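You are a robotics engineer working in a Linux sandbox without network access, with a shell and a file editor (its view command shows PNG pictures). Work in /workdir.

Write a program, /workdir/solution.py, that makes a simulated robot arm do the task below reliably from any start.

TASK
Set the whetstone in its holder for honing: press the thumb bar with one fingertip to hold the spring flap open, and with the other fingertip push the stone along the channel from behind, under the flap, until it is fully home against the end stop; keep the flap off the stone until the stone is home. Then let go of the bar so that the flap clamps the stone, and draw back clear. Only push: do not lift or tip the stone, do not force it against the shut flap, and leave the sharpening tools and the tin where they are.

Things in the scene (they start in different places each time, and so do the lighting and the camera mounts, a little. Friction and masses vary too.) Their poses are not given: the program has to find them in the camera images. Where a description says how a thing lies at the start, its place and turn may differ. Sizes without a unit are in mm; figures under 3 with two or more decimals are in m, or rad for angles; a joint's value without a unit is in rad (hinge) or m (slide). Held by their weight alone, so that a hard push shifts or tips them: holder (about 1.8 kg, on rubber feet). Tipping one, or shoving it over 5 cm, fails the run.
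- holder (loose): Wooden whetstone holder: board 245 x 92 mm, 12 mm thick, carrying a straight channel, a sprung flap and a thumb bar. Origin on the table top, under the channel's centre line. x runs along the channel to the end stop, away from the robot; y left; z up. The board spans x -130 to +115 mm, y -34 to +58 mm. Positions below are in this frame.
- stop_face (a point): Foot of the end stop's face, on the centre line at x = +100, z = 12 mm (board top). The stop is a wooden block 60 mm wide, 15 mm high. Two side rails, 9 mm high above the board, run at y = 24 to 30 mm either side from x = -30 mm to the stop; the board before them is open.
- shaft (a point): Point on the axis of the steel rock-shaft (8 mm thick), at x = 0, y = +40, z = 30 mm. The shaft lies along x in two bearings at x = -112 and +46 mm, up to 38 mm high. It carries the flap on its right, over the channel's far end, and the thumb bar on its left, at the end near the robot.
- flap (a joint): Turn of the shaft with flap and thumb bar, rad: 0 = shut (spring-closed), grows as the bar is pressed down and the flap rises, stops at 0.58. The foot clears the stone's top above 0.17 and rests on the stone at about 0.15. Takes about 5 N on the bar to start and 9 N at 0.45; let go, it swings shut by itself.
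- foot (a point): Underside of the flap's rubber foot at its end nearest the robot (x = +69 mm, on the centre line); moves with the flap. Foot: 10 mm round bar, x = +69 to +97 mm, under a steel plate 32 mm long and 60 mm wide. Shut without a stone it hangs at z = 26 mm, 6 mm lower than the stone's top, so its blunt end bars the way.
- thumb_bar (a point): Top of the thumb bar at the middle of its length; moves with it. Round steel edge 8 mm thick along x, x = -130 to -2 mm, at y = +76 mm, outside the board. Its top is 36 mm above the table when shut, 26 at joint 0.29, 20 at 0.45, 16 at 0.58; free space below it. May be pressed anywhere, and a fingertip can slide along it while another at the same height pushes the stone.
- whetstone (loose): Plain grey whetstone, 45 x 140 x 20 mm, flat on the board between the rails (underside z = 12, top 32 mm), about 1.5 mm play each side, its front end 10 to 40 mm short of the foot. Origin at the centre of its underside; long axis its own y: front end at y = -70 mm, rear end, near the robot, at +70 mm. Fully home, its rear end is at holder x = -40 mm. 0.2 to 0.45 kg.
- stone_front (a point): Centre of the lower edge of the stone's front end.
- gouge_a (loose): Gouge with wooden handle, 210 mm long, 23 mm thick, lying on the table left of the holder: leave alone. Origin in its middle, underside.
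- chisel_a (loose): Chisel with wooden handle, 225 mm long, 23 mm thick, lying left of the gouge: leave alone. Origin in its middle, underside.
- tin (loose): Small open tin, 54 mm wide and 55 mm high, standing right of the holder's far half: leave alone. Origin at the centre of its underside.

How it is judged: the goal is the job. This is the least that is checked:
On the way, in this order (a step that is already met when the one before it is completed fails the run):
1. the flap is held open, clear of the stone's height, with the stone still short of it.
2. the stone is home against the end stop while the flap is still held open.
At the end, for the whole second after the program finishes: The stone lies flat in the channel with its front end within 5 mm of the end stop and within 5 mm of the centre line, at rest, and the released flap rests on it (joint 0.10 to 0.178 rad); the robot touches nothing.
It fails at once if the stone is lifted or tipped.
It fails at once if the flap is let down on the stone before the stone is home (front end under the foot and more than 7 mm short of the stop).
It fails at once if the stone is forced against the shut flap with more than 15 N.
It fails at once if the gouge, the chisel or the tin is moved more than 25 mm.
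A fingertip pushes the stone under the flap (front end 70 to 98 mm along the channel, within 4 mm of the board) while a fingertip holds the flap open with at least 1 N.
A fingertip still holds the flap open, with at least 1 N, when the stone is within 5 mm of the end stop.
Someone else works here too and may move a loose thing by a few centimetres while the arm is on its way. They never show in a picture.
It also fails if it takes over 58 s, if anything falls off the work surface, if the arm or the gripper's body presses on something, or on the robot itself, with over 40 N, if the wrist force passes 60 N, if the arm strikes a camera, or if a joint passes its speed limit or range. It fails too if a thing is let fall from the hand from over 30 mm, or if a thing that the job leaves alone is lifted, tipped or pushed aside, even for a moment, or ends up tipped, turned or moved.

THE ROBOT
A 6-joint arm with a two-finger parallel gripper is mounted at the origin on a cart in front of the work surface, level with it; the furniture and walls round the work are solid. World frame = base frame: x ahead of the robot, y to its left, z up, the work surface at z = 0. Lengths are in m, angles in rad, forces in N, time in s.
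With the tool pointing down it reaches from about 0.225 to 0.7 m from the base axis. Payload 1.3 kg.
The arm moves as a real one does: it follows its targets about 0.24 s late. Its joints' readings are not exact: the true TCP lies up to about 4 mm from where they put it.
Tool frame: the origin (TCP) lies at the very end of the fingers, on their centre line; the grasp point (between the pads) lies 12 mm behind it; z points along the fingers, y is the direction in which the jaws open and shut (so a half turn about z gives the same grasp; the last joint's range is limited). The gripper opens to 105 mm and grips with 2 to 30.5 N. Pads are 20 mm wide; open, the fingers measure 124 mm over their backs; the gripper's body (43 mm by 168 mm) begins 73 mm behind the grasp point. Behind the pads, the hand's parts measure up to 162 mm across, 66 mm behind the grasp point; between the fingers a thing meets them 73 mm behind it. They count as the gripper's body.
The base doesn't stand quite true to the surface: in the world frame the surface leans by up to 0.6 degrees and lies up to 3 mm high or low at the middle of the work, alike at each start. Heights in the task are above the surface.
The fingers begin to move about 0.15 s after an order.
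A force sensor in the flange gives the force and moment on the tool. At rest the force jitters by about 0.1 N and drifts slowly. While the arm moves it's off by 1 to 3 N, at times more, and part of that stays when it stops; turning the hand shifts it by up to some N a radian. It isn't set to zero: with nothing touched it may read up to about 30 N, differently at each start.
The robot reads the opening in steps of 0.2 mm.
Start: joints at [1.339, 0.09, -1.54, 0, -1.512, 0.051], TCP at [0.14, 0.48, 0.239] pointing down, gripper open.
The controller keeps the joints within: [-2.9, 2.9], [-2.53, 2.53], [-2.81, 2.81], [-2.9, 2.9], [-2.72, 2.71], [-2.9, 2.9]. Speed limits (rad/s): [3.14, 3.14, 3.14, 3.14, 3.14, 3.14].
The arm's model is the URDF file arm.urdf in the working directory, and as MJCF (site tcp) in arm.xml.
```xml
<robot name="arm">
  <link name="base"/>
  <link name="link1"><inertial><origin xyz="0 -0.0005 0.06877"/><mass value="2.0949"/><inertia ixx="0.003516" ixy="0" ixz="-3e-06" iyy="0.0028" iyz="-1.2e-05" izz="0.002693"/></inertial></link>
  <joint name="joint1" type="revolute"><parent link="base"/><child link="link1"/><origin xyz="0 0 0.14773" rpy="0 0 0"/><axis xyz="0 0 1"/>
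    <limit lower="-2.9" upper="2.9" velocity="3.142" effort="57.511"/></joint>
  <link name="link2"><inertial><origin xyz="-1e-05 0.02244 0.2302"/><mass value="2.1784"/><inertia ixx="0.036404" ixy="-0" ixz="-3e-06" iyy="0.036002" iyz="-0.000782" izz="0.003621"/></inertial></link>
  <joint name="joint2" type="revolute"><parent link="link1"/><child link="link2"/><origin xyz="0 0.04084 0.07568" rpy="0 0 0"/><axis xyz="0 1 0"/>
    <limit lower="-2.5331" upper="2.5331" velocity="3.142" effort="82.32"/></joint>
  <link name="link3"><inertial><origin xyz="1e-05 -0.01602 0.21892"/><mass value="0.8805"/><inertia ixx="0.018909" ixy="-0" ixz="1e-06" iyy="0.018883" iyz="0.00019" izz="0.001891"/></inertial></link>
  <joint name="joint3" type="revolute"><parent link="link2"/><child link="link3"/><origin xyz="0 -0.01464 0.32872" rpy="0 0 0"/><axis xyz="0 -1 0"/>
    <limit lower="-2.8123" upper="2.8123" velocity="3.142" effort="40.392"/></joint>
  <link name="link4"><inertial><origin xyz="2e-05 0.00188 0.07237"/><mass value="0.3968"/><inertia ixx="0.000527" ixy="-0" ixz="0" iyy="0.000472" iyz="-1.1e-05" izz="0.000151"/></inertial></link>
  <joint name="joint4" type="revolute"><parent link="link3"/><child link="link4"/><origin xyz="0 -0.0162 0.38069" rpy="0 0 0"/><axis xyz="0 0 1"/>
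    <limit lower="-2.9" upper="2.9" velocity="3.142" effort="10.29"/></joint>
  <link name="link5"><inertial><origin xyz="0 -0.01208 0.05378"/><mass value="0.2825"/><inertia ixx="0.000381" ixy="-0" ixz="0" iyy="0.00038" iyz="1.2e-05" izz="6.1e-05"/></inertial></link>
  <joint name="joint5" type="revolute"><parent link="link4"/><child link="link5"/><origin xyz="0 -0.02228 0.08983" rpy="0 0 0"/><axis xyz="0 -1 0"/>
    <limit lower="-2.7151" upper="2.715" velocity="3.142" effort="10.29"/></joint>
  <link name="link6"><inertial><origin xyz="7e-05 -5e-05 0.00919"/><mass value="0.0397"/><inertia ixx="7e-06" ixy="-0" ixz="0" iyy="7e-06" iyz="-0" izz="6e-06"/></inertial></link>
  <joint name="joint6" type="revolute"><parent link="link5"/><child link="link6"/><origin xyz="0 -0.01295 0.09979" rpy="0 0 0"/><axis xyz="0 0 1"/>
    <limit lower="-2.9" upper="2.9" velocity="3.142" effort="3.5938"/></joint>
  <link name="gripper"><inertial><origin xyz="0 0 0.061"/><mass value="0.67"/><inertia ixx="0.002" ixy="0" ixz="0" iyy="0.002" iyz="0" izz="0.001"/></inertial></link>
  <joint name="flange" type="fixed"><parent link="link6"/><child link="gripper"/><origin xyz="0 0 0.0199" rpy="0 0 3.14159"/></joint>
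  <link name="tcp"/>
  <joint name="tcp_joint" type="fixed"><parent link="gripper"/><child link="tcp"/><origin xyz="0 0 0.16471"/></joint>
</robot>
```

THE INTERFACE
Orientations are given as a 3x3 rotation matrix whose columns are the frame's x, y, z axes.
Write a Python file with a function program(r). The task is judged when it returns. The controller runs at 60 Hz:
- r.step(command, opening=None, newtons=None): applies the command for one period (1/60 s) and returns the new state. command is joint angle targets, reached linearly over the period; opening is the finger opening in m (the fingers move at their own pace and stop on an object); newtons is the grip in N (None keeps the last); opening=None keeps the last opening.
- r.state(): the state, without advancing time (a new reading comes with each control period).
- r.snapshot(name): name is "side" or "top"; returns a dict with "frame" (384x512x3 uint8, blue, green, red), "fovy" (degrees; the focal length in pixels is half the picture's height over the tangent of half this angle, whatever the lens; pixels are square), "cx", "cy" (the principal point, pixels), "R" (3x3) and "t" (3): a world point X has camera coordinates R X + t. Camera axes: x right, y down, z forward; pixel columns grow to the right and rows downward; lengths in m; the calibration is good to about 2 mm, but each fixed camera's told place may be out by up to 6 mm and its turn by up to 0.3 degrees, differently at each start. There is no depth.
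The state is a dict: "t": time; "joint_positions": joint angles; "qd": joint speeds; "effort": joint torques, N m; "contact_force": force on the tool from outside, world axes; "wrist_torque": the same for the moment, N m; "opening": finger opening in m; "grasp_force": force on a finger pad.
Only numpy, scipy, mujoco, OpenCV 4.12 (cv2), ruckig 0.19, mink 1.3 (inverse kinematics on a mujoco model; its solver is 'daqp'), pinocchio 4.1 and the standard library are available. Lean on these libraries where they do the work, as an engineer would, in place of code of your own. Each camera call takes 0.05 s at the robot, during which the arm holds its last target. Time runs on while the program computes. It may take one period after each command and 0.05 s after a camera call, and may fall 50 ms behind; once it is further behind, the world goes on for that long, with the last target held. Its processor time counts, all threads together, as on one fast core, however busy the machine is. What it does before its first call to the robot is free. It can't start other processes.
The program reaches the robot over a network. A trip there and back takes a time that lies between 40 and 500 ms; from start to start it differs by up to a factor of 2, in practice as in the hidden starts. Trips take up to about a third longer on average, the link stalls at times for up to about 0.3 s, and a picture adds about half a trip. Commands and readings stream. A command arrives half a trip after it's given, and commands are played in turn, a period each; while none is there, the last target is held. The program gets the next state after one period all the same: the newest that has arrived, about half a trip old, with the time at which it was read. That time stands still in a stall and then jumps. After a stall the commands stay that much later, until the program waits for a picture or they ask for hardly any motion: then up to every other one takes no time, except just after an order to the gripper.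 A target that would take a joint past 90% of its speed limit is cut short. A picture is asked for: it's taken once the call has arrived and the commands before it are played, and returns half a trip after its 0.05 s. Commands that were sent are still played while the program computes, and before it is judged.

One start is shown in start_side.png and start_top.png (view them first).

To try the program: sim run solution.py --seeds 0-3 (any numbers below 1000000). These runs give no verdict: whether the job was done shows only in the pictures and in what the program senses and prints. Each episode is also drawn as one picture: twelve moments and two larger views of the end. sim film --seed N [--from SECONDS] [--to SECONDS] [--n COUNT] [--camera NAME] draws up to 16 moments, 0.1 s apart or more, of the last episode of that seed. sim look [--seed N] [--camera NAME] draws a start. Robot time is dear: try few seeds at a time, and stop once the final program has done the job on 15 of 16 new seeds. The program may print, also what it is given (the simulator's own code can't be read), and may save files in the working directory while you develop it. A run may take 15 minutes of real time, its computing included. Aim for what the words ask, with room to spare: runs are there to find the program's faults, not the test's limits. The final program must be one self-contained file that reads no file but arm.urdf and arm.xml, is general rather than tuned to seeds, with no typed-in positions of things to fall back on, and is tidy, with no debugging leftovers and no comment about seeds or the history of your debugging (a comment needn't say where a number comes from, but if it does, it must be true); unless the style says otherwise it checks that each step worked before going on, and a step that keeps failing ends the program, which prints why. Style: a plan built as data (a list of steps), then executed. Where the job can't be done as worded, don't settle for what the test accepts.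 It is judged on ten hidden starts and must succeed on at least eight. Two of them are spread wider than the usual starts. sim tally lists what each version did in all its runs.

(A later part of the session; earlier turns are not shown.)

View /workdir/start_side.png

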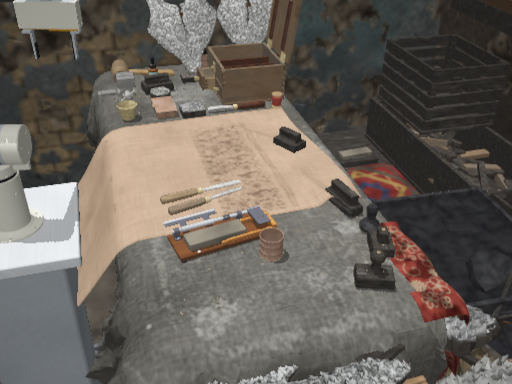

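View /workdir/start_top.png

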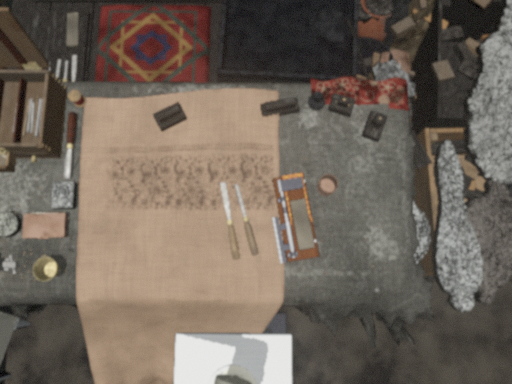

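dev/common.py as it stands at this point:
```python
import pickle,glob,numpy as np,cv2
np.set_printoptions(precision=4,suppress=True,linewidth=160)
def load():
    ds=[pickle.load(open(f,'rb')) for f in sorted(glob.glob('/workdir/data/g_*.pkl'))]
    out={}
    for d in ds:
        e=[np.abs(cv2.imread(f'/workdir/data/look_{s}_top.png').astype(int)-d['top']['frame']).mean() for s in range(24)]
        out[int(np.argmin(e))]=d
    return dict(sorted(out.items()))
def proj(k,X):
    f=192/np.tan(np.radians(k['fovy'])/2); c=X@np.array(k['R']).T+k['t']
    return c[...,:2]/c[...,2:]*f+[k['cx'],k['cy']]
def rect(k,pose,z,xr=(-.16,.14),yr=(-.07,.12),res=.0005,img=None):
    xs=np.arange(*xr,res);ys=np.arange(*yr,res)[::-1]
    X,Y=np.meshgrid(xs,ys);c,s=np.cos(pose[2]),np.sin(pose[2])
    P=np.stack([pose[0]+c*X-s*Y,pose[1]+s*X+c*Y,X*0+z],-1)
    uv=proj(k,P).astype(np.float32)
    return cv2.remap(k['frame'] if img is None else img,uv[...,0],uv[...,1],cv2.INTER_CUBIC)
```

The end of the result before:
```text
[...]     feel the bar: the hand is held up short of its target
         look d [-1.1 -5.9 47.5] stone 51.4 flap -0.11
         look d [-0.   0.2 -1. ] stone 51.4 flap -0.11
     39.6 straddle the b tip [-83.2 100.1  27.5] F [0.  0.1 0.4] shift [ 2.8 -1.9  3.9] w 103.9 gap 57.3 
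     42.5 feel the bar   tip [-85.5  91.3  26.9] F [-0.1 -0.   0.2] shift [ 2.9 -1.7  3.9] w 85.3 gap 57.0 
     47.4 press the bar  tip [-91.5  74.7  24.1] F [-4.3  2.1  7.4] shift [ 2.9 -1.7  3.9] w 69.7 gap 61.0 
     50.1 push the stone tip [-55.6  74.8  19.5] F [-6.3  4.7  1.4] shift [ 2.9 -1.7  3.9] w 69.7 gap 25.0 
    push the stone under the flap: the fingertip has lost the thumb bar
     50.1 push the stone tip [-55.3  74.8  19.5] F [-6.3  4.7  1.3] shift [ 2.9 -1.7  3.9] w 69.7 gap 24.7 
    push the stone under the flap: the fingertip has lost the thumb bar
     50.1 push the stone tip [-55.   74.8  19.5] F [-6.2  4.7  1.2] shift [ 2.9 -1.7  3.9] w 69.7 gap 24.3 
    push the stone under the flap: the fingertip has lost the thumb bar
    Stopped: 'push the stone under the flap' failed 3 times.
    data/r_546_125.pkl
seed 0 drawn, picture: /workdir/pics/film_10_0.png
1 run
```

```bash
cd /workdir/dev; cat > show.py <<'E'
from common import *
import sys,mujoco
np.set_printoptions(precision=1)
L,SH,FR=pickle.load(open(sys.argv[1],'rb'));t0,t1,st=map(float,sys.argv[2:5])
m=mujoco.MjModel.from_xml_path('/workdir/arm.xml');dd=mujoco.MjData(m)
def fk(q):
    dd.qpos[:]=q;mujoco.mj_kinematics(m,dd);return dd.site_xpos[0].copy(),dd.site_xmat[0].reshape(3,3).copy()
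_,o,A,z=FR[-1]
for n,q,op,s in L[::int(st)]:
    if t0<=s['t']<=t1:
        c,Rc=fk(q);p,Rp=fk(s['joint_positions']);w=A.T@cv2.Rodrigues(Rp@Rc.T)[0].ravel()
        print('%-10s %.2f'%(n[-10:],s['t']),A.T@(c-o)*1e3,A.T@(p-o)*1e3,'F',A.T@(s['contact_force']-z),'tilt',w*1e3,'w %.1f %.1f g %.1f'%(op*1e3,s['opening']*1e3,s['grasp_force']))
E
python3 show.py ../data/r_546_125.pkl 16 21 10;python3 show.py ../data/r_546_125.pkl 28 33 10; python3 show.py ../data/r_546_125.pkl 39.5 52 7; sim film --seed 0 --from 46 --to 51 --n 4 --camera side
```

```text
el the bar 16.12 [-90.8  63.8  27. ] [-90.8  63.8  27.4] F [-0.3 -0.9  0. ] tilt [-0.1  0.   0. ] w 103.8 103.9 g 0.0
el the bar 16.29 [-90.8  63.8  27. ] [-90.8  63.8  27.1] F [-0.7 -1.1  0.4] tilt [-0.  -0.1  0. ] w 99.1 103.9 g 0.0
el the bar 16.40 [-90.8  63.8  27. ] [-90.8  63.8  27.1] F [-0.8 -1.2  0.3] tilt [-0.  -0.1  0. ] w 92.5 103.9 g 0.0
el the bar 16.58 [-90.8  63.8  27. ] [-90.8  63.8  27. ] F [-0.6 -0.9  0.5] tilt [-0.  -0.1  0. ] w 85.8 102.7 g 0.0
el the bar 16.79 [-90.8  63.8  27. ] [-90.8  63.8  27. ] F [-0.7 -1.3 -0. ] tilt [-0.1 -0.   0. ] w 79.1 96.5 g 0.0
el the bar 16.95 [-90.8  63.8  27. ] [-90.8  63.8  27. ] F [-0.5 -1.   0.5] tilt [-0. -0.  0.] w 72.5 90.3 g 0.0
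el the bar 17.11 [-90.8  63.8  27. ] [-90.8  63.8  27. ] F [-0.7 -0.9  0.5] tilt [-0. -0.  0.] w 65.8 84.1 g 0.0
el the bar 17.27 [-90.8  63.8  27. ] [-90.8  63.8  27. ] F [-0.6 -0.8  0.2] tilt [-0.1 -0.   0. ] w 59.1 77.4 g 0.0
el the bar 17.43 [-90.8  63.8  27. ] [-90.5  64.5  27. ] F [ 0.7  2.1 -0.8] tilt [ 1.4 -1.2 -0. ] w 55.1 71.4 g 1.7
el the bar 17.62 [-90.8  63.8  27. ] [-90.3  65.2  27.1] F [ 1.7  1.7 -1.3] tilt [ 1.9 -2.1  0.9] w 55.0 69.9 g 1.8
el the bar 17.77 [-90.8  63.8  27. ] [-90.3  65.2  27.1] F [ 1.4  1.6 -1.3] tilt [ 1.9 -2.1  1. ] w 55.0 69.7 g 1.8
el the bar 17.96 [-90.8  63.8  27. ] [-90.3  65.2  27.1] F [ 1.8  1.6 -1.5] tilt [ 1.9 -2.1  1. ] w 55.0 69.7 g 1.8
el the bar 18.12 [-90.8  63.8  27. ] [-90.3  65.2  27.1] F [ 1.6  1.9 -1.1] tilt [ 1.9 -2.1  1. ] w 55.0 69.7 g 1.8
el the bar 18.25 [-90.8  63.8  27. ] [-90.3  65.2  27.1] F [ 1.5  1.7 -1. ] tilt [ 1.9 -2.1  1. ] w 55.0 69.7 g 1.8
el the bar 18.38 [-90.8  63.8  27. ] [-90.3  65.2  27.1] F [ 1.4  1.9 -1.2] tilt [ 1.9 -2.1  1. ] w 55.0 69.7 g 1.8
el the bar 18.62 [-90.8  63.8  27. ] [-90.3  65.2  27.1] F [ 1.5  1.6 -1. ] tilt [ 1.9 -2.1  1. ] w 79.7 69.7 g 1.8
el the bar 18.78 [-90.8  63.8  27. ] [-90.4  66.2  26.9] F [ 0.   3.6 -0.3] tilt [ 3.7 -2.2  1. ] w 79.7 56.3 g 2.5
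el the bar 18.96 [-90.8  63.8  27. ] [-90.6  65.6  26.8] F [-0.3 -1.6  0.2] tilt [ 1.7 -1.6  1.9] w 79.7 75.6 g 0.0
el the bar 19.12 [-90.8  63.8  27. ] [-90.6  65.6  26.8] F [-0.1 -1.7  0.2] tilt [ 1.7 -1.6  1.9] w 79.7 79.6 g 0.0
el the bar 19.29 [-90.8  63.8  27. ] [-90.6  65.6  26.8] F [-0.4 -1.8 -0.1] tilt [ 1.7 -1.6  1.9] w 79.7 79.6 g 0.0
el the bar 19.46 [-90.8  63.8  27. ] [-90.6  65.6  26.8] F [-0.4 -1.4  0.3] tilt [ 1.7 -1.6  1.8] w 79.7 79.6 g 0.0
el the bar 19.62 [-90.8  63.8  27. ] [-90.6  65.6  26.8] F [-0.2 -1.3 -0.1] tilt [ 1.7 -1.6  1.8] w 79.7 79.6 g 0.0
el the bar 19.78 [-90.8  63.8  27. ] [-90.6  65.6  26.8] F [ 0.1 -1.1  0.2] tilt [ 1.7 -1.6  1.8] w 79.7 79.6 g 0.0
el the bar 19.93 [-90.8  63.8  27. ] [-90.6  65.6  26.8] F [-0.4 -1.1 -0.3] tilt [ 1.7 -1.6  1.9] w 79.7 79.6 g 0.0
el the bar 20.12 [-90.8  63.8  27. ] [-90.6  65.6  26.8] F [-0.5 -1.4  0.1] tilt [ 1.7 -1.6  1.9] w 79.7 79.6 g 0.0
el the bar 20.29 [-90.8  63.8  27. ] [-90.6  65.6  26.8] F [-0.2 -1.5 -0. ] tilt [ 1.7 -1.6  1.9] w 79.7 79.6 g 0.0
el the bar 20.46 [-90.8  63.8  27. ] [-90.6  65.6  26.8] F [-0.2 -1.4  0. ] tilt [ 1.7 -1.6  1.9] w 79.7 79.6 g 0.0
el the bar 20.60 [-90.8  63.8  27. ] [-90.6  65.6  26.8] F [-0.1 -1.5  0.1] tilt [ 1.7 -1.6  1.8] w 79.7 79.6 g 0.0
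el the bar 20.79 [-90.8  63.8  27. ] [-90.6  65.6  26.8] F [-0.1 -1.6 -0.1] tilt [ 1.7 -1.6  1.9] w 79.7 79.6 g 0.0
el the bar 20.94 [-90.8  63.8  27. ] [-90.6  65.6  26.8] F [-0.2 -1.6  0.1] tilt [ 1.7 -1.6  1.8] w 79.7 79.6 g 0.0
le the bar 28.07 [-95.4  54.8  27. ] [-95.4  54.7  29.3] F [-0.2 -0.9  0.3] tilt [-0.1  0.2  0. ] w 104.0 103.9 g 0.0
le the bar 28.18 [-95.4  54.8  27. ] [-95.4  54.7  27.9] F [-0.4 -0.8  0.2] tilt [-0.1  0.3  0. ] w 104.0 103.9 g 0.0
el the bar 28.39 [-95.4  54.8  27. ] [-95.3  54.8  27.2] F [-0.6 -0.7  0.3] tilt [-0.1 -0.1  0. ] w 103.2 103.9 g 0.0
el the bar 28.42 [-95.4  54.8  27. ] [-95.3  54.8  27.2] F [-0.8 -0.5  0.7] tilt [-0.1 -0.1  0. ] w 97.1 103.9 g 0.0
el the bar 28.68 [-95.4  54.8  27. ] [-95.3  54.8  27. ] F [-0.5 -0.7  0.2] tilt [-0.1 -0.1  0. ] w 90.5 103.9 g 0.0
el the bar 28.89 [-95.4  54.8  27. ] [-95.3  54.8  27. ] F [ 0.  -0.7  0.5] tilt [-0.1 -0.   0. ] w 83.8 103.9 g 0.0
el the bar 29.06 [-95.4  54.8  27. ] [-95.4  54.8  27. ] F [-0.5 -0.4  0.6] tilt [-0.1 -0.   0. ] w 77.1 101.4 g 0.0
el the bar 29.23 [-95.4  54.8  27. ] [-95.4  54.8  27. ] F [-0.3 -0.5  0.3] tilt [-0.1 -0.   0. ] w 70.5 94.7 g 0.0
el the bar 29.40 [-95.4  54.8  27. ] [-95.4  54.8  27. ] F [-0.2 -0.7  0.4] tilt [-0.1 -0.   0. ] w 63.8 88.0 g 0.0
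el the bar 29.55 [-95.4  54.8  27. ] [-95.4  54.8  27. ] F [-0.3 -0.7  0.2] tilt [-0.1 -0.   0. ] w 57.2 82.1 g 0.0
el the bar 29.73 [-95.4  54.8  27. ] [-95.   55.5  27. ] F [ 1.   3.1 -0.2] tilt [ 2.3 -1.1 -0.7] w 55.0 77.4 g 1.9
el the bar 29.88 [-95.4  54.8  27. ] [-95.   55.5  27. ] F [ 0.9  3.  -0.5] tilt [ 2.3 -1.1 -0.8] w 55.0 77.4 g 1.9
el the bar 30.07 [-95.4  54.8  27. ] [-95.   55.5  27. ] F [ 1.   3.  -0.6] tilt [ 2.3 -1.1 -0.8] w 55.0 77.4 g 1.9
el the bar 30.15 [-95.4  54.8  27. ] [-95.   55.5  27. ] F [ 0.8  2.8 -0.4] tilt [ 2.3 -1.1 -0.8] w 55.0 77.4 g 1.9
el the bar 30.38 [-95.4  54.8  27. ] [-95.   55.5  27. ] F [ 1.1  3.2 -0.4] tilt [ 2.3 -1.1 -0.8] w 55.0 77.4 g 1.9
el the bar 30.55 [-95.4  54.8  27. ] [-95.   55.5  27. ] F [ 1.   2.7 -0.6] tilt [ 2.3 -1.1 -0.8] w 55.0 77.4 g 1.9
el the bar 30.72 [-95.4  54.8  27. ] [-95.   55.5  27. ] F [ 0.7  3.3 -0.4] tilt [ 2.3 -1.1 -0.8] w 87.4 77.4 g 1.9
el the bar 30.88 [-95.4  54.8  27. ] [-95.   55.5  27. ] F [ 0.9  3.1 -0.2] tilt [ 2.3 -1.1 -0.8] w 87.4 77.4 g 1.9
el the bar 31.06 [-95.4  54.8  27. ] [-95.1  56.2  26.8] F [-0.5  2.4  0.7] tilt [ 3.9 -1.4 -0.1] w 87.4 56.3 g 1.7
el the bar 31.23 [-95.4  54.8  27. ] [-95.2  55.4  26.7] F [-0.1 -0.2  0. ] tilt [ 2.  -1.2  0.2] w 87.4 83.8 g 0.0
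el the bar 31.38 [-95.4  54.8  27. ] [-95.2  55.3  26.7] F [-0.3 -0.4  0.2] tilt [ 2.  -1.2  0.1] w 87.4 87.3 g 0.0
el the bar 31.54 [-95.4  54.8  27. ] [-95.2  55.3  26.7] F [-0.3 -0.6  0.4] tilt [ 2.  -1.2  0.1] w 87.4 87.3 g 0.0
el the bar 31.72 [-95.4  54.8  27. ] [-95.2  55.3  26.7] F [-0.2 -0.5  0.1] tilt [ 2.  -1.2  0.1] w 87.4 87.3 g 0.0
el the bar 31.82 [-95.4  54.8  27. ] [-95.2  55.3  26.7] F [-0.1 -0.6  0.3] tilt [ 2.  -1.2  0.1] w 87.4 87.3 g 0.0
el the bar 32.06 [-95.4  54.8  27. ] [-95.2  55.3  26.7] F [-0.5 -0.6  0.4] tilt [ 2.  -1.2  0.1] w 87.4 87.3 g 0.0
el the bar 32.20 [-95.4  54.8  27. ] [-95.2  55.3  26.7] F [-0.2 -0.6  0.2] tilt [ 2.  -1.2  0.1] w 87.4 87.3 g 0.0
el the bar 32.40 [-95.4  54.8  27. ] [-95.2  55.3  26.7] F [-0.4 -0.4  0. ] tilt [ 2.  -1.2  0.1] w 87.4 87.3 g 0.0
el the bar 32.56 [-95.4  54.8  27. ] [-95.2  55.3  26.7] F [-0.2 -0.6  0.2] tilt [ 2.  -1.2  0.1] w 87.4 87.3 g 0.0
el the bar 32.73 [-95.4  54.8  27. ] [-95.2  55.3  26.7] F [-0.4 -0.9  0.1] tilt [ 2.  -1.2  0.1] w 87.4 87.3 g 0.0
el the bar 32.90 [-95.4  54.8  27. ] [-95.2  55.3  26.7] F [-0.5 -0.5  0.3] tilt [ 2.  -1.2  0.1] w 87.4 87.3 g 0.0
le the bar 39.58 [-97.8  45.1  27. ] [-97.9  45.1  27.8] F [-0.1  0.2  0. ] tilt [-0.1  0.2  0. ] w 104.0 103.9 g 0.0
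el the bar 39.69 [-97.8  45.1  27. ] [-97.9  45.1  27.3] F [-0.3 -0.2  0.4] tilt [-0.1  0.1  0. ] w 103.8 103.9 g 0.0
el the bar 39.80 [-97.8  45.1  27. ] [-97.8  45.1  27.2] F [-0.6  0.   0.4] tilt [-0.  -0.1  0. ] w 101.1 103.9 g 0.0
el the bar 39.92 [-97.8  45.1  27. ] [-97.8  45.1  27.1] F [-0.1  0.1  0.5] tilt [-0.  -0.1  0. ] w 96.5 103.9 g 0.0
el the bar 40.04 [-97.8  45.1  27. ] [-97.8  45.1  27.1] F [-0.5 -0.   0.7] tilt [-0.  -0.1  0. ] w 91.8 103.9 g 0.0
el the bar 40.16 [-97.8  45.1  27. ] [-97.8  45.1  27. ] F [-0.4 -0.   0.4] tilt [-0.1 -0.1  0. ] w 87.1 101.7 g 0.0
el the bar 40.27 [-97.8  45.1  27. ] [-97.8  45.1  27. ] F [-0.6 -0.2  0.5] tilt [-0.1 -0.   0. ] w 82.5 97.7 g 0.0
el the bar 40.39 [-97.8  45.1  27. ] [-97.8  45.1  27. ] F [-0.5  0.   0.5] tilt [-0.1 -0.   0. ] w 77.8 93.2 g 0.0
el the bar 40.48 [-97.8  45.1  27. ] [-97.8  45.1  27. ] F [-0.5 -0.3  0.8] tilt [-0.1 -0.   0. ] w 73.1 89.8 g 0.0
el the bar 40.62 [-97.8  45.1  27. ] [-97.8  45.1  27. ] F [-0.4 -0.   0.5] tilt [-0.1 -0.   0. ] w 68.5 84.3 g 0.0
el the bar 40.73 [-97.8  45.1  27. ] [-97.8  45.1  27. ] F [-0.4  0.1  0.5] tilt [-0.1 -0.   0. ] w 63.8 80.1 g 0.0
el the bar 40.86 [-97.8  45.1  27. ] [-97.6  45.7  27. ] F [0.4 3.9 0.1] tilt [ 1.8 -0.9 -0.4] w 59.1 76.4 g 2.0
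el the bar 40.95 [-97.8  45.1  27. ] [-97.6  45.7  27. ] F [ 0.1  3.6 -0.3] tilt [ 1.8 -0.9 -0.4] w 55.5 76.4 g 2.0
el the bar 41.08 [-97.8  45.1  27. ] [-97.6  45.7  27. ] F [ 0.3  3.7 -0.2] tilt [ 1.8 -0.9 -0.4] w 55.0 76.4 g 2.0
el the bar 41.21 [-97.8  45.1  27. ] [-97.6  45.7  27. ] F [ 0.3  3.6 -0.2] tilt [ 1.8 -0.9 -0.4] w 55.0 76.4 g 2.0
el the bar 41.32 [-97.8  45.1  27. ] [-97.6  45.7  27. ] F [ 0.4  3.8 -0. ] tilt [ 1.8 -0.9 -0.4] w 55.0 76.4 g 2.0
el the bar 41.44 [-97.8  45.1  27. ] [-97.6  45.7  27. ] F [ 0.3  4.1 -0.1] tilt [ 1.8 -0.9 -0.4] w 55.0 76.4 g 2.0
el the bar 41.52 [-97.8  45.1  27. ] [-97.6  45.7  27. ] F [ 0.5  4.  -0.2] tilt [ 1.8 -0.9 -0.4] w 55.0 76.4 g 2.0
el the bar 41.67 [-97.8  45.1  27. ] [-97.6  45.7  27. ] F [ 0.5  3.6 -0.2] tilt [ 1.8 -0.9 -0.4] w 55.0 76.4 g 2.0
el the bar 41.79 [-97.8  45.1  27. ] [-97.6  45.7  27. ] F [ 0.2  3.8 -0.1] tilt [ 1.8 -0.9 -0.4] w 55.0 76.4 g 2.0
el the bar 41.89 [-97.8  45.1  27. ] [-97.6  45.7  27. ] F [ 0.1  4.  -0.1] tilt [ 1.8 -0.9 -0.4] w 55.0 76.4 g 2.0
el the bar 42.02 [-97.8  45.1  27. ] [-97.6  45.7  27. ] F [ 0.5  3.7 -0.1] tilt [ 1.8 -0.9 -0.4] w 86.4 76.4 g 2.0
el the bar 42.09 [-97.8  45.1  27. ] [-97.6  45.7  27. ] F [ 0.5  3.8 -0.4] tilt [ 1.8 -0.9 -0.4] w 86.4 76.4 g 2.0
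el the bar 42.23 [-97.8  45.1  27. ] [-97.7  46.4  26.8] F [-0.3  2.8  0.4] tilt [ 3.6 -1.  -0. ] w 86.4 61.3 g 1.5
el the bar 42.37 [-97.8  45.1  27. ] [-97.7  45.8  26.8] F [-0.4 -0.4  0.2] tilt [ 1.7 -0.9  0.7] w 86.4 61.0 g 0.0
el the bar 42.48 [-97.8  45.1  27. ] [-97.7  45.6  26.8] F [-0.1 -0.3  0.1] tilt [ 1.4 -1.   0.5] w 86.4 80.8 g 0.0
ss the bar 42.59 [-97.8  45.1  27.1] [-97.7  45.5  26.8] F [-0.2  0.   0.3] tilt [ 1.4 -1.   0.4] w 86.4 85.8 g 0.0
ss the bar 42.73 [-97.8  45.1  29.4] [-97.7  45.5  26.8] F [-0.5 -0.1  0.3] tilt [ 1.4 -0.9  0.4] w 86.4 86.3 g 0.0
ss the bar 42.83 [-97.9  45.1  34.9] [-97.7  45.5  26.8] F [ 0.1 -0.1  0.3] tilt [ 1.4 -1.   0.4] w 86.4 86.3 g 0.0
ss the bar 42.96 [-97.8  45.1  40.2] [-97.7  45.5  26.8] F [0.  0.  0.1] tilt [ 1.4 -0.9  0.4] w 86.4 86.3 g 0.0
ss the bar 43.08 [-97.8  45.1  42. ] [-99.   45.2  26.8] F [ 0.1 -0.2  0.3] tilt [0.2 3.6 0.8] w 86.4 86.3 g 0.0
ss the bar 43.19 [-97.8  45.1  42. ] [-100.9   44.8   28. ] F [-0.1  0.3 -0.3] tilt [-0.8  9.5  0.7] w 86.4 86.3 g 0.0
ss the bar 43.30 [-97.8  45.1  42. ] [-100.8   44.8   32.4] F [-0.  -0.8  0.1] tilt [-0.9  8.5  0.4] w 86.4 86.3 g 0.0
ss the bar 43.42 [-97.8  45.1  42. ] [-99.2  45.   37.6] F [-0.5 -0.4 -0.7] tilt [-0.4  3.7  0.3] w 86.4 86.3 g 0.0
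ss the bar 43.50 [-97.8  45.1  42. ] [-98.6  45.1  39.6] F [-0.2 -0.1 -0.4] tilt [-0.1  1.9  0.2] w 86.4 86.3 g 0.0
ss the bar 43.66 [-97.8  45.1  42. ] [-98.2  45.1  41.2] F [-0.8 -0.4 -0.2] tilt [-0.1  0.9  0.1] w 86.4 86.3 g 0.0
ss the bar 43.75 [-97.9  45.1  42. ] [-98.1  45.1  41.5] F [-1.1 -0.3 -0.6] tilt [-0.   0.6  0.1] w 69.7 86.3 g 0.0
ss the bar 43.88 [-98.4  44.   42. ] [-98.   45.1  41.8] F [-0.4 -0.5 -0.5] tilt [-0.   0.3  0. ] w 69.7 86.3 g 0.0
ss the bar 43.99 [-100.3   40.2   42. ] [-97.9  45.1  41.9] F [-0.6 -0.7 -0.4] tilt [-0.   0.2  0. ] w 69.7 86.3 g 0.0
ss the bar 44.11 [-102.    36.8   42. ] [-97.9  45.1  41.9] F [-0.4 -0.5 -0.6] tilt [-0.   0.1  0. ] w 69.7 85.6 g 0.0
ss the bar 44.23 [-102.3   36.3   42. ] [-97.8  45.   42.1] F [-0.5 -0.3 -0.5] tilt [ 0.  -0.1 -0.2] w 69.7 71.4 g 0.0
ss the bar 44.35 [-102.3   36.3   42. ] [-97.4  43.9  43. ] F [-1.  -0.3 -1. ] tilt [ 0.3 -2.1 -1.3] w 69.7 69.9 g 0.0
ss the bar 44.45 [-102.3   36.3   42. ] [-97.3  41.8  44.2] F [-0.7  0.5 -0.6] tilt [ 0.6 -4.5 -0.9] w 69.7 69.7 g 0.0
ss the bar 44.57 [-102.3   36.3   42. ] [-99.6  39.   43.5] F [-0.4  0.1 -0.1] tilt [ 0.3 -2.4 -0.9] w 69.7 69.7 g 0.0
ss the bar 44.70 [-102.3   36.3   42. ] [-101.4   37.2   42.7] F [-0.5  0.2 -0.2] tilt [ 0.1 -0.4 -0.7] w 69.7 69.7 g 0.0
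ss the bar 44.82 [-102.3   36.3   42. ] [-101.9   36.6   42.3] F [ 0.  -0.1  0.3] tilt [ 0.  -0.1 -0.4] w 69.7 69.7 g 0.0
ss the bar 44.92 [-102.3   36.3   42. ] [-102.1   36.4   42.2] F [0.1 0.1 0. ] tilt [ 0.  -0.  -0.2] w 69.7 69.7 g 0.0
ss the bar 45.06 [-102.3   36.3   42. ] [-102.2   36.3   42.1] F [-0.3 -0.2  0.3] tilt [ 0.  0. -0.] w 69.7 69.7 g 0.0
ss the bar 45.17 [-102.3   36.3   41.3] [-102.3   36.3   42. ] F [-0.2 -0.4  0.3] tilt [0. 0. 0.] w 69.7 69.7 g 0.0
ss the bar 45.27 [-102.3   36.3   39.5] [-102.3   36.3   42. ] F [-0.2  0.1  0.1] tilt [0. 0. 0.] w 69.7 69.7 g 0.0
ss the bar 45.41 [-102.3   36.3   37.8] [-102.3   36.3   42. ] F [ 0.1  0.1 -0.1] tilt [ 0.  -0.1  0. ] w 69.7 69.7 g 0.0
ss the bar 45.52 [-102.3   36.3   36. ] [-102.1   36.3   41.8] F [-0.1 -0.2 -0.2] tilt [ 0.1 -0.9  0. ] w 69.7 69.7 g 0.0
ss the bar 45.56 [-102.3   36.3   34.3] [-102.    36.3   41.7] F [-0.1 -0.4 -0. ] tilt [ 0.2 -1.3 -0. ] w 69.7 69.7 g 0.0
ss the bar 45.73 [-102.3   36.3   32.5] [-101.6   36.3   41.2] F [-0.2 -0.2  0.2] tilt [ 0.5 -4.  -0. ] w 69.7 69.7 g 0.0
ss the bar 45.88 [-102.3   36.3   30.8] [-101.4   36.4   39.7] F [-0.4 -0.2  0.5] tilt [ 0.5 -4.6 -0. ] w 69.7 69.7 g 0.0
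ss the bar 45.98 [-102.3   36.3   29. ] [-101.8   36.3   37.6] F [-0.2 -0.3  0.1] tilt [ 0.3 -2.8 -0. ] w 69.7 69.7 g 0.0
ss the bar 46.11 [-102.3   36.3   27.3] [-102.1   36.3   35.2] F [-0.3 -0.6  0.6] tilt [ 0.1 -1.3 -0. ] w 69.7 69.7 g 0.1
ss the bar 46.21 [-102.3   36.3   25.5] [-101.9   36.3   34.3] F [-2.4  0.2  5.8] tilt [ 0.2 -1.2  0.5] w 69.7 69.7 g 2.5
ss the bar 46.33 [-102.3   36.3   23.8] [-101.8   36.4   32.7] F [-3.8  1.5  6. ] tilt [ 0.3 -1.4  0.7] w 69.7 69.7 g 2.7
ss the bar 46.45 [-102.3   36.3   22.5] [-101.7   36.4   31. ] F [-3.9  2.8  6.1] tilt [ 0.4 -1.4  1. ] w 69.7 69.7 g 2.9
ss the bar 46.58 [-102.3   36.3   22.5] [-101.7   36.5   29.2] F [-3.7  3.5  6.8] tilt [ 0.5 -1.4  1.1] w 69.7 69.7 g 3.0
ss the bar 46.67 [-102.3   36.3   22.5] [-101.7   36.5   27.7] F [-4.3  3.5  6.6] tilt [ 0.5 -1.4  1.2] w 69.7 69.7 g 3.2
ss the bar 46.78 [-102.3   36.3   22.5] [-101.7   36.4   26.2] F [-4.2  3.3  6.9] tilt [ 0.4 -1.4  1.1] w 69.7 69.7 g 3.3
ss the bar 46.91 [-102.3   36.3   22.5] [-101.7   36.4   24.9] F [-4.2  2.6  7.3] tilt [ 0.4 -1.4  1.1] w 69.7 69.7 g 3.5
ss the bar 47.01 [-102.3   36.3   22.5] [-101.7   36.4   24.5] F [-4.2  2.1  7.1] tilt [ 0.4 -1.4  1.1] w 69.7 69.7 g 3.5
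ss the bar 47.10 [-102.3   36.3   22.5] [-101.7   36.4   24.2] F [-4.1  2.2  7.4] tilt [ 0.4 -1.4  1.1] w 69.7 69.7 g 3.5
ss the bar 47.26 [-102.3   36.3   22.5] [-101.7   36.4   24.1] F [-4.3  2.   7.4] tilt [ 0.4 -1.5  1.1] w 69.7 69.7 g 3.5
ss the bar 47.39 [-102.3   36.3   22.5] [-101.7   36.4   24. ] F [-4.4  1.8  7.5] tilt [ 0.4 -1.5  1.1] w 69.7 69.7 g 3.5
r the flap 47.50 [-101.8   36.2   22.5] [-101.7   36.4   24. ] F [-4.3  2.1  7.1] tilt [ 0.4 -1.5  1.1] w 69.7 69.7 g 3.5
r the flap 47.62 [-99.5  36.2  22.5] [-101.7   36.4   24. ] F [-4.1  1.8  7.4] tilt [ 0.4 -1.5  1.1] w 69.7 69.7 g 3.5
r the flap 47.74 [-97.2  36.2  22.5] [-101.7   36.4   24. ] F [-4.3  1.9  7.6] tilt [ 0.3 -1.4  1.1] w 69.7 69.7 g 3.5
r the flap 47.83 [-94.9  36.2  22.5] [-101.7   36.4   23.7] F [-3.7  1.7  7.4] tilt [ 0.3 -0.9  1.1] w 69.7 69.7 g 3.6
r the flap 47.98 [-92.5  36.2  22.6] [-101.7   36.4   22.3] F [-3.7  0.7  7.6] tilt [-0.1  1.3  1.2] w 69.7 69.7 g 3.7
r the flap 48.08 [-90.2  36.2  22.7] [-101.3   36.3   21.3] F [-5.9  0.8  7.5] tilt [-0.3  4.   2. ] w 69.7 69.7 g 3.7
r the flap 48.16 [-87.9  36.2  22.8] [-100.6   36.4   20.8] F [-6.9  1.6  7.6] tilt [-0.4  5.7  2.7] w 69.7 69.7 g 3.8
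r the flap 48.31 [-85.5  36.1  23. ] [-98.5  36.9  20.2] F [-7.7  3.4  7.1] tilt [-0.   7.6  3.6] w 69.7 69.7 g 3.7
r the flap 48.41 [-83.2  36.1  23.1] [-97.1  37.2  19.9] F [-7.7  5.3  6.2] tilt [0.4 8.8 4. ] w 69.7 69.7 g 3.7
r the flap 48.54 [-80.9  36.   23.3] [-94.8  37.7  19.6] F [-7.7  5.9  5.8] tilt [1.  9.5 4.4] w 69.7 69.7 g 3.8
r the flap 48.67 [-78.5  35.9  23.4] [-91.7  38.2  19.9] F [-5.7  6.   5.3] tilt [1.4 8.2 4.6] w 69.7 69.7 g 3.3
r the flap 48.79 [-76.2  35.7  23.5] [-88.9  38.5  20.4] F [-5.9  6.6  4.4] tilt [1.6 6.8 5.2] w 69.7 69.7 g 3.5
r the flap 48.88 [-73.9  35.6  23.7] [-86.8  38.7  20.7] F [-5.5  6.9  4.6] tilt [1.7 6.  5.6] w 69.7 69.7 g 3.7
r the flap 48.99 [-71.5  35.5  23.8] [-84.9  38.6  20.8] F [-5.7  6.2  4.8] tilt [1.7 6.4 5.3] w 69.7 69.7 g 3.7
r the flap 49.11 [-69.2  35.3  24. ] [-82.5  38.5  20.9] F [-5.2  6.1  4.7] tilt [1.7 6.2 5.2] w 69.7 69.7 g 3.7
r the flap 49.26 [-66.9  35.2  24.1] [-79.6  38.3  20.9] F [-5.9  6.6  4.2] tilt [1.7 6.5 5.2] w 69.7 69.7 g 3.7
r the flap 49.38 [-64.5  35.   24.2] [-77.4  38.2  21. ] F [-5.3  6.6  4.3] tilt [1.7 6.7 5.2] w 69.7 69.7 g 3.7
r the flap 49.48 [-62.2  34.9  24.4] [-75.3  38.1  21.1] F [-5.5  6.5  4.4] tilt [1.7 6.8 5.2] w 69.7 69.7 g 3.7
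r the flap 49.58 [-59.9  34.8  24.5] [-74.1  37.8  20.8] F [-7.   5.8  4. ] tilt [1.4 8.7 5. ] w 69.7 69.7 g 3.4
r the flap 49.73 [-57.5  34.7  24.7] [-71.8  37.3  20.3] F [-6.5  5.1  3.1] tilt [ 1.2 10.4  4.4] w 69.7 69.7 g 3.2
r the flap 49.83 [-55.2  34.6  24.8] [-70.2  37.   20. ] F [-6.5  4.8  2.8] tilt [ 1.1 11.3  4.2] w 69.7 69.7 g 3.0
r the flap 49.96 [-52.9  34.6  24.9] [-67.9  36.7  19.7] F [-6.6  4.8  1.5] tilt [ 1.  12.2  3.9] w 69.7 69.7 g 2.9
r the flap 50.08 [-51.3  34.5  25.1] [-65.7  36.6  19.6] F [-6.1  4.5  0.7] tilt [ 0.9 12.8  3.7] w 69.7 69.7 g 2.8
picture: /workdir/dev/pics/part_0_0.png
```

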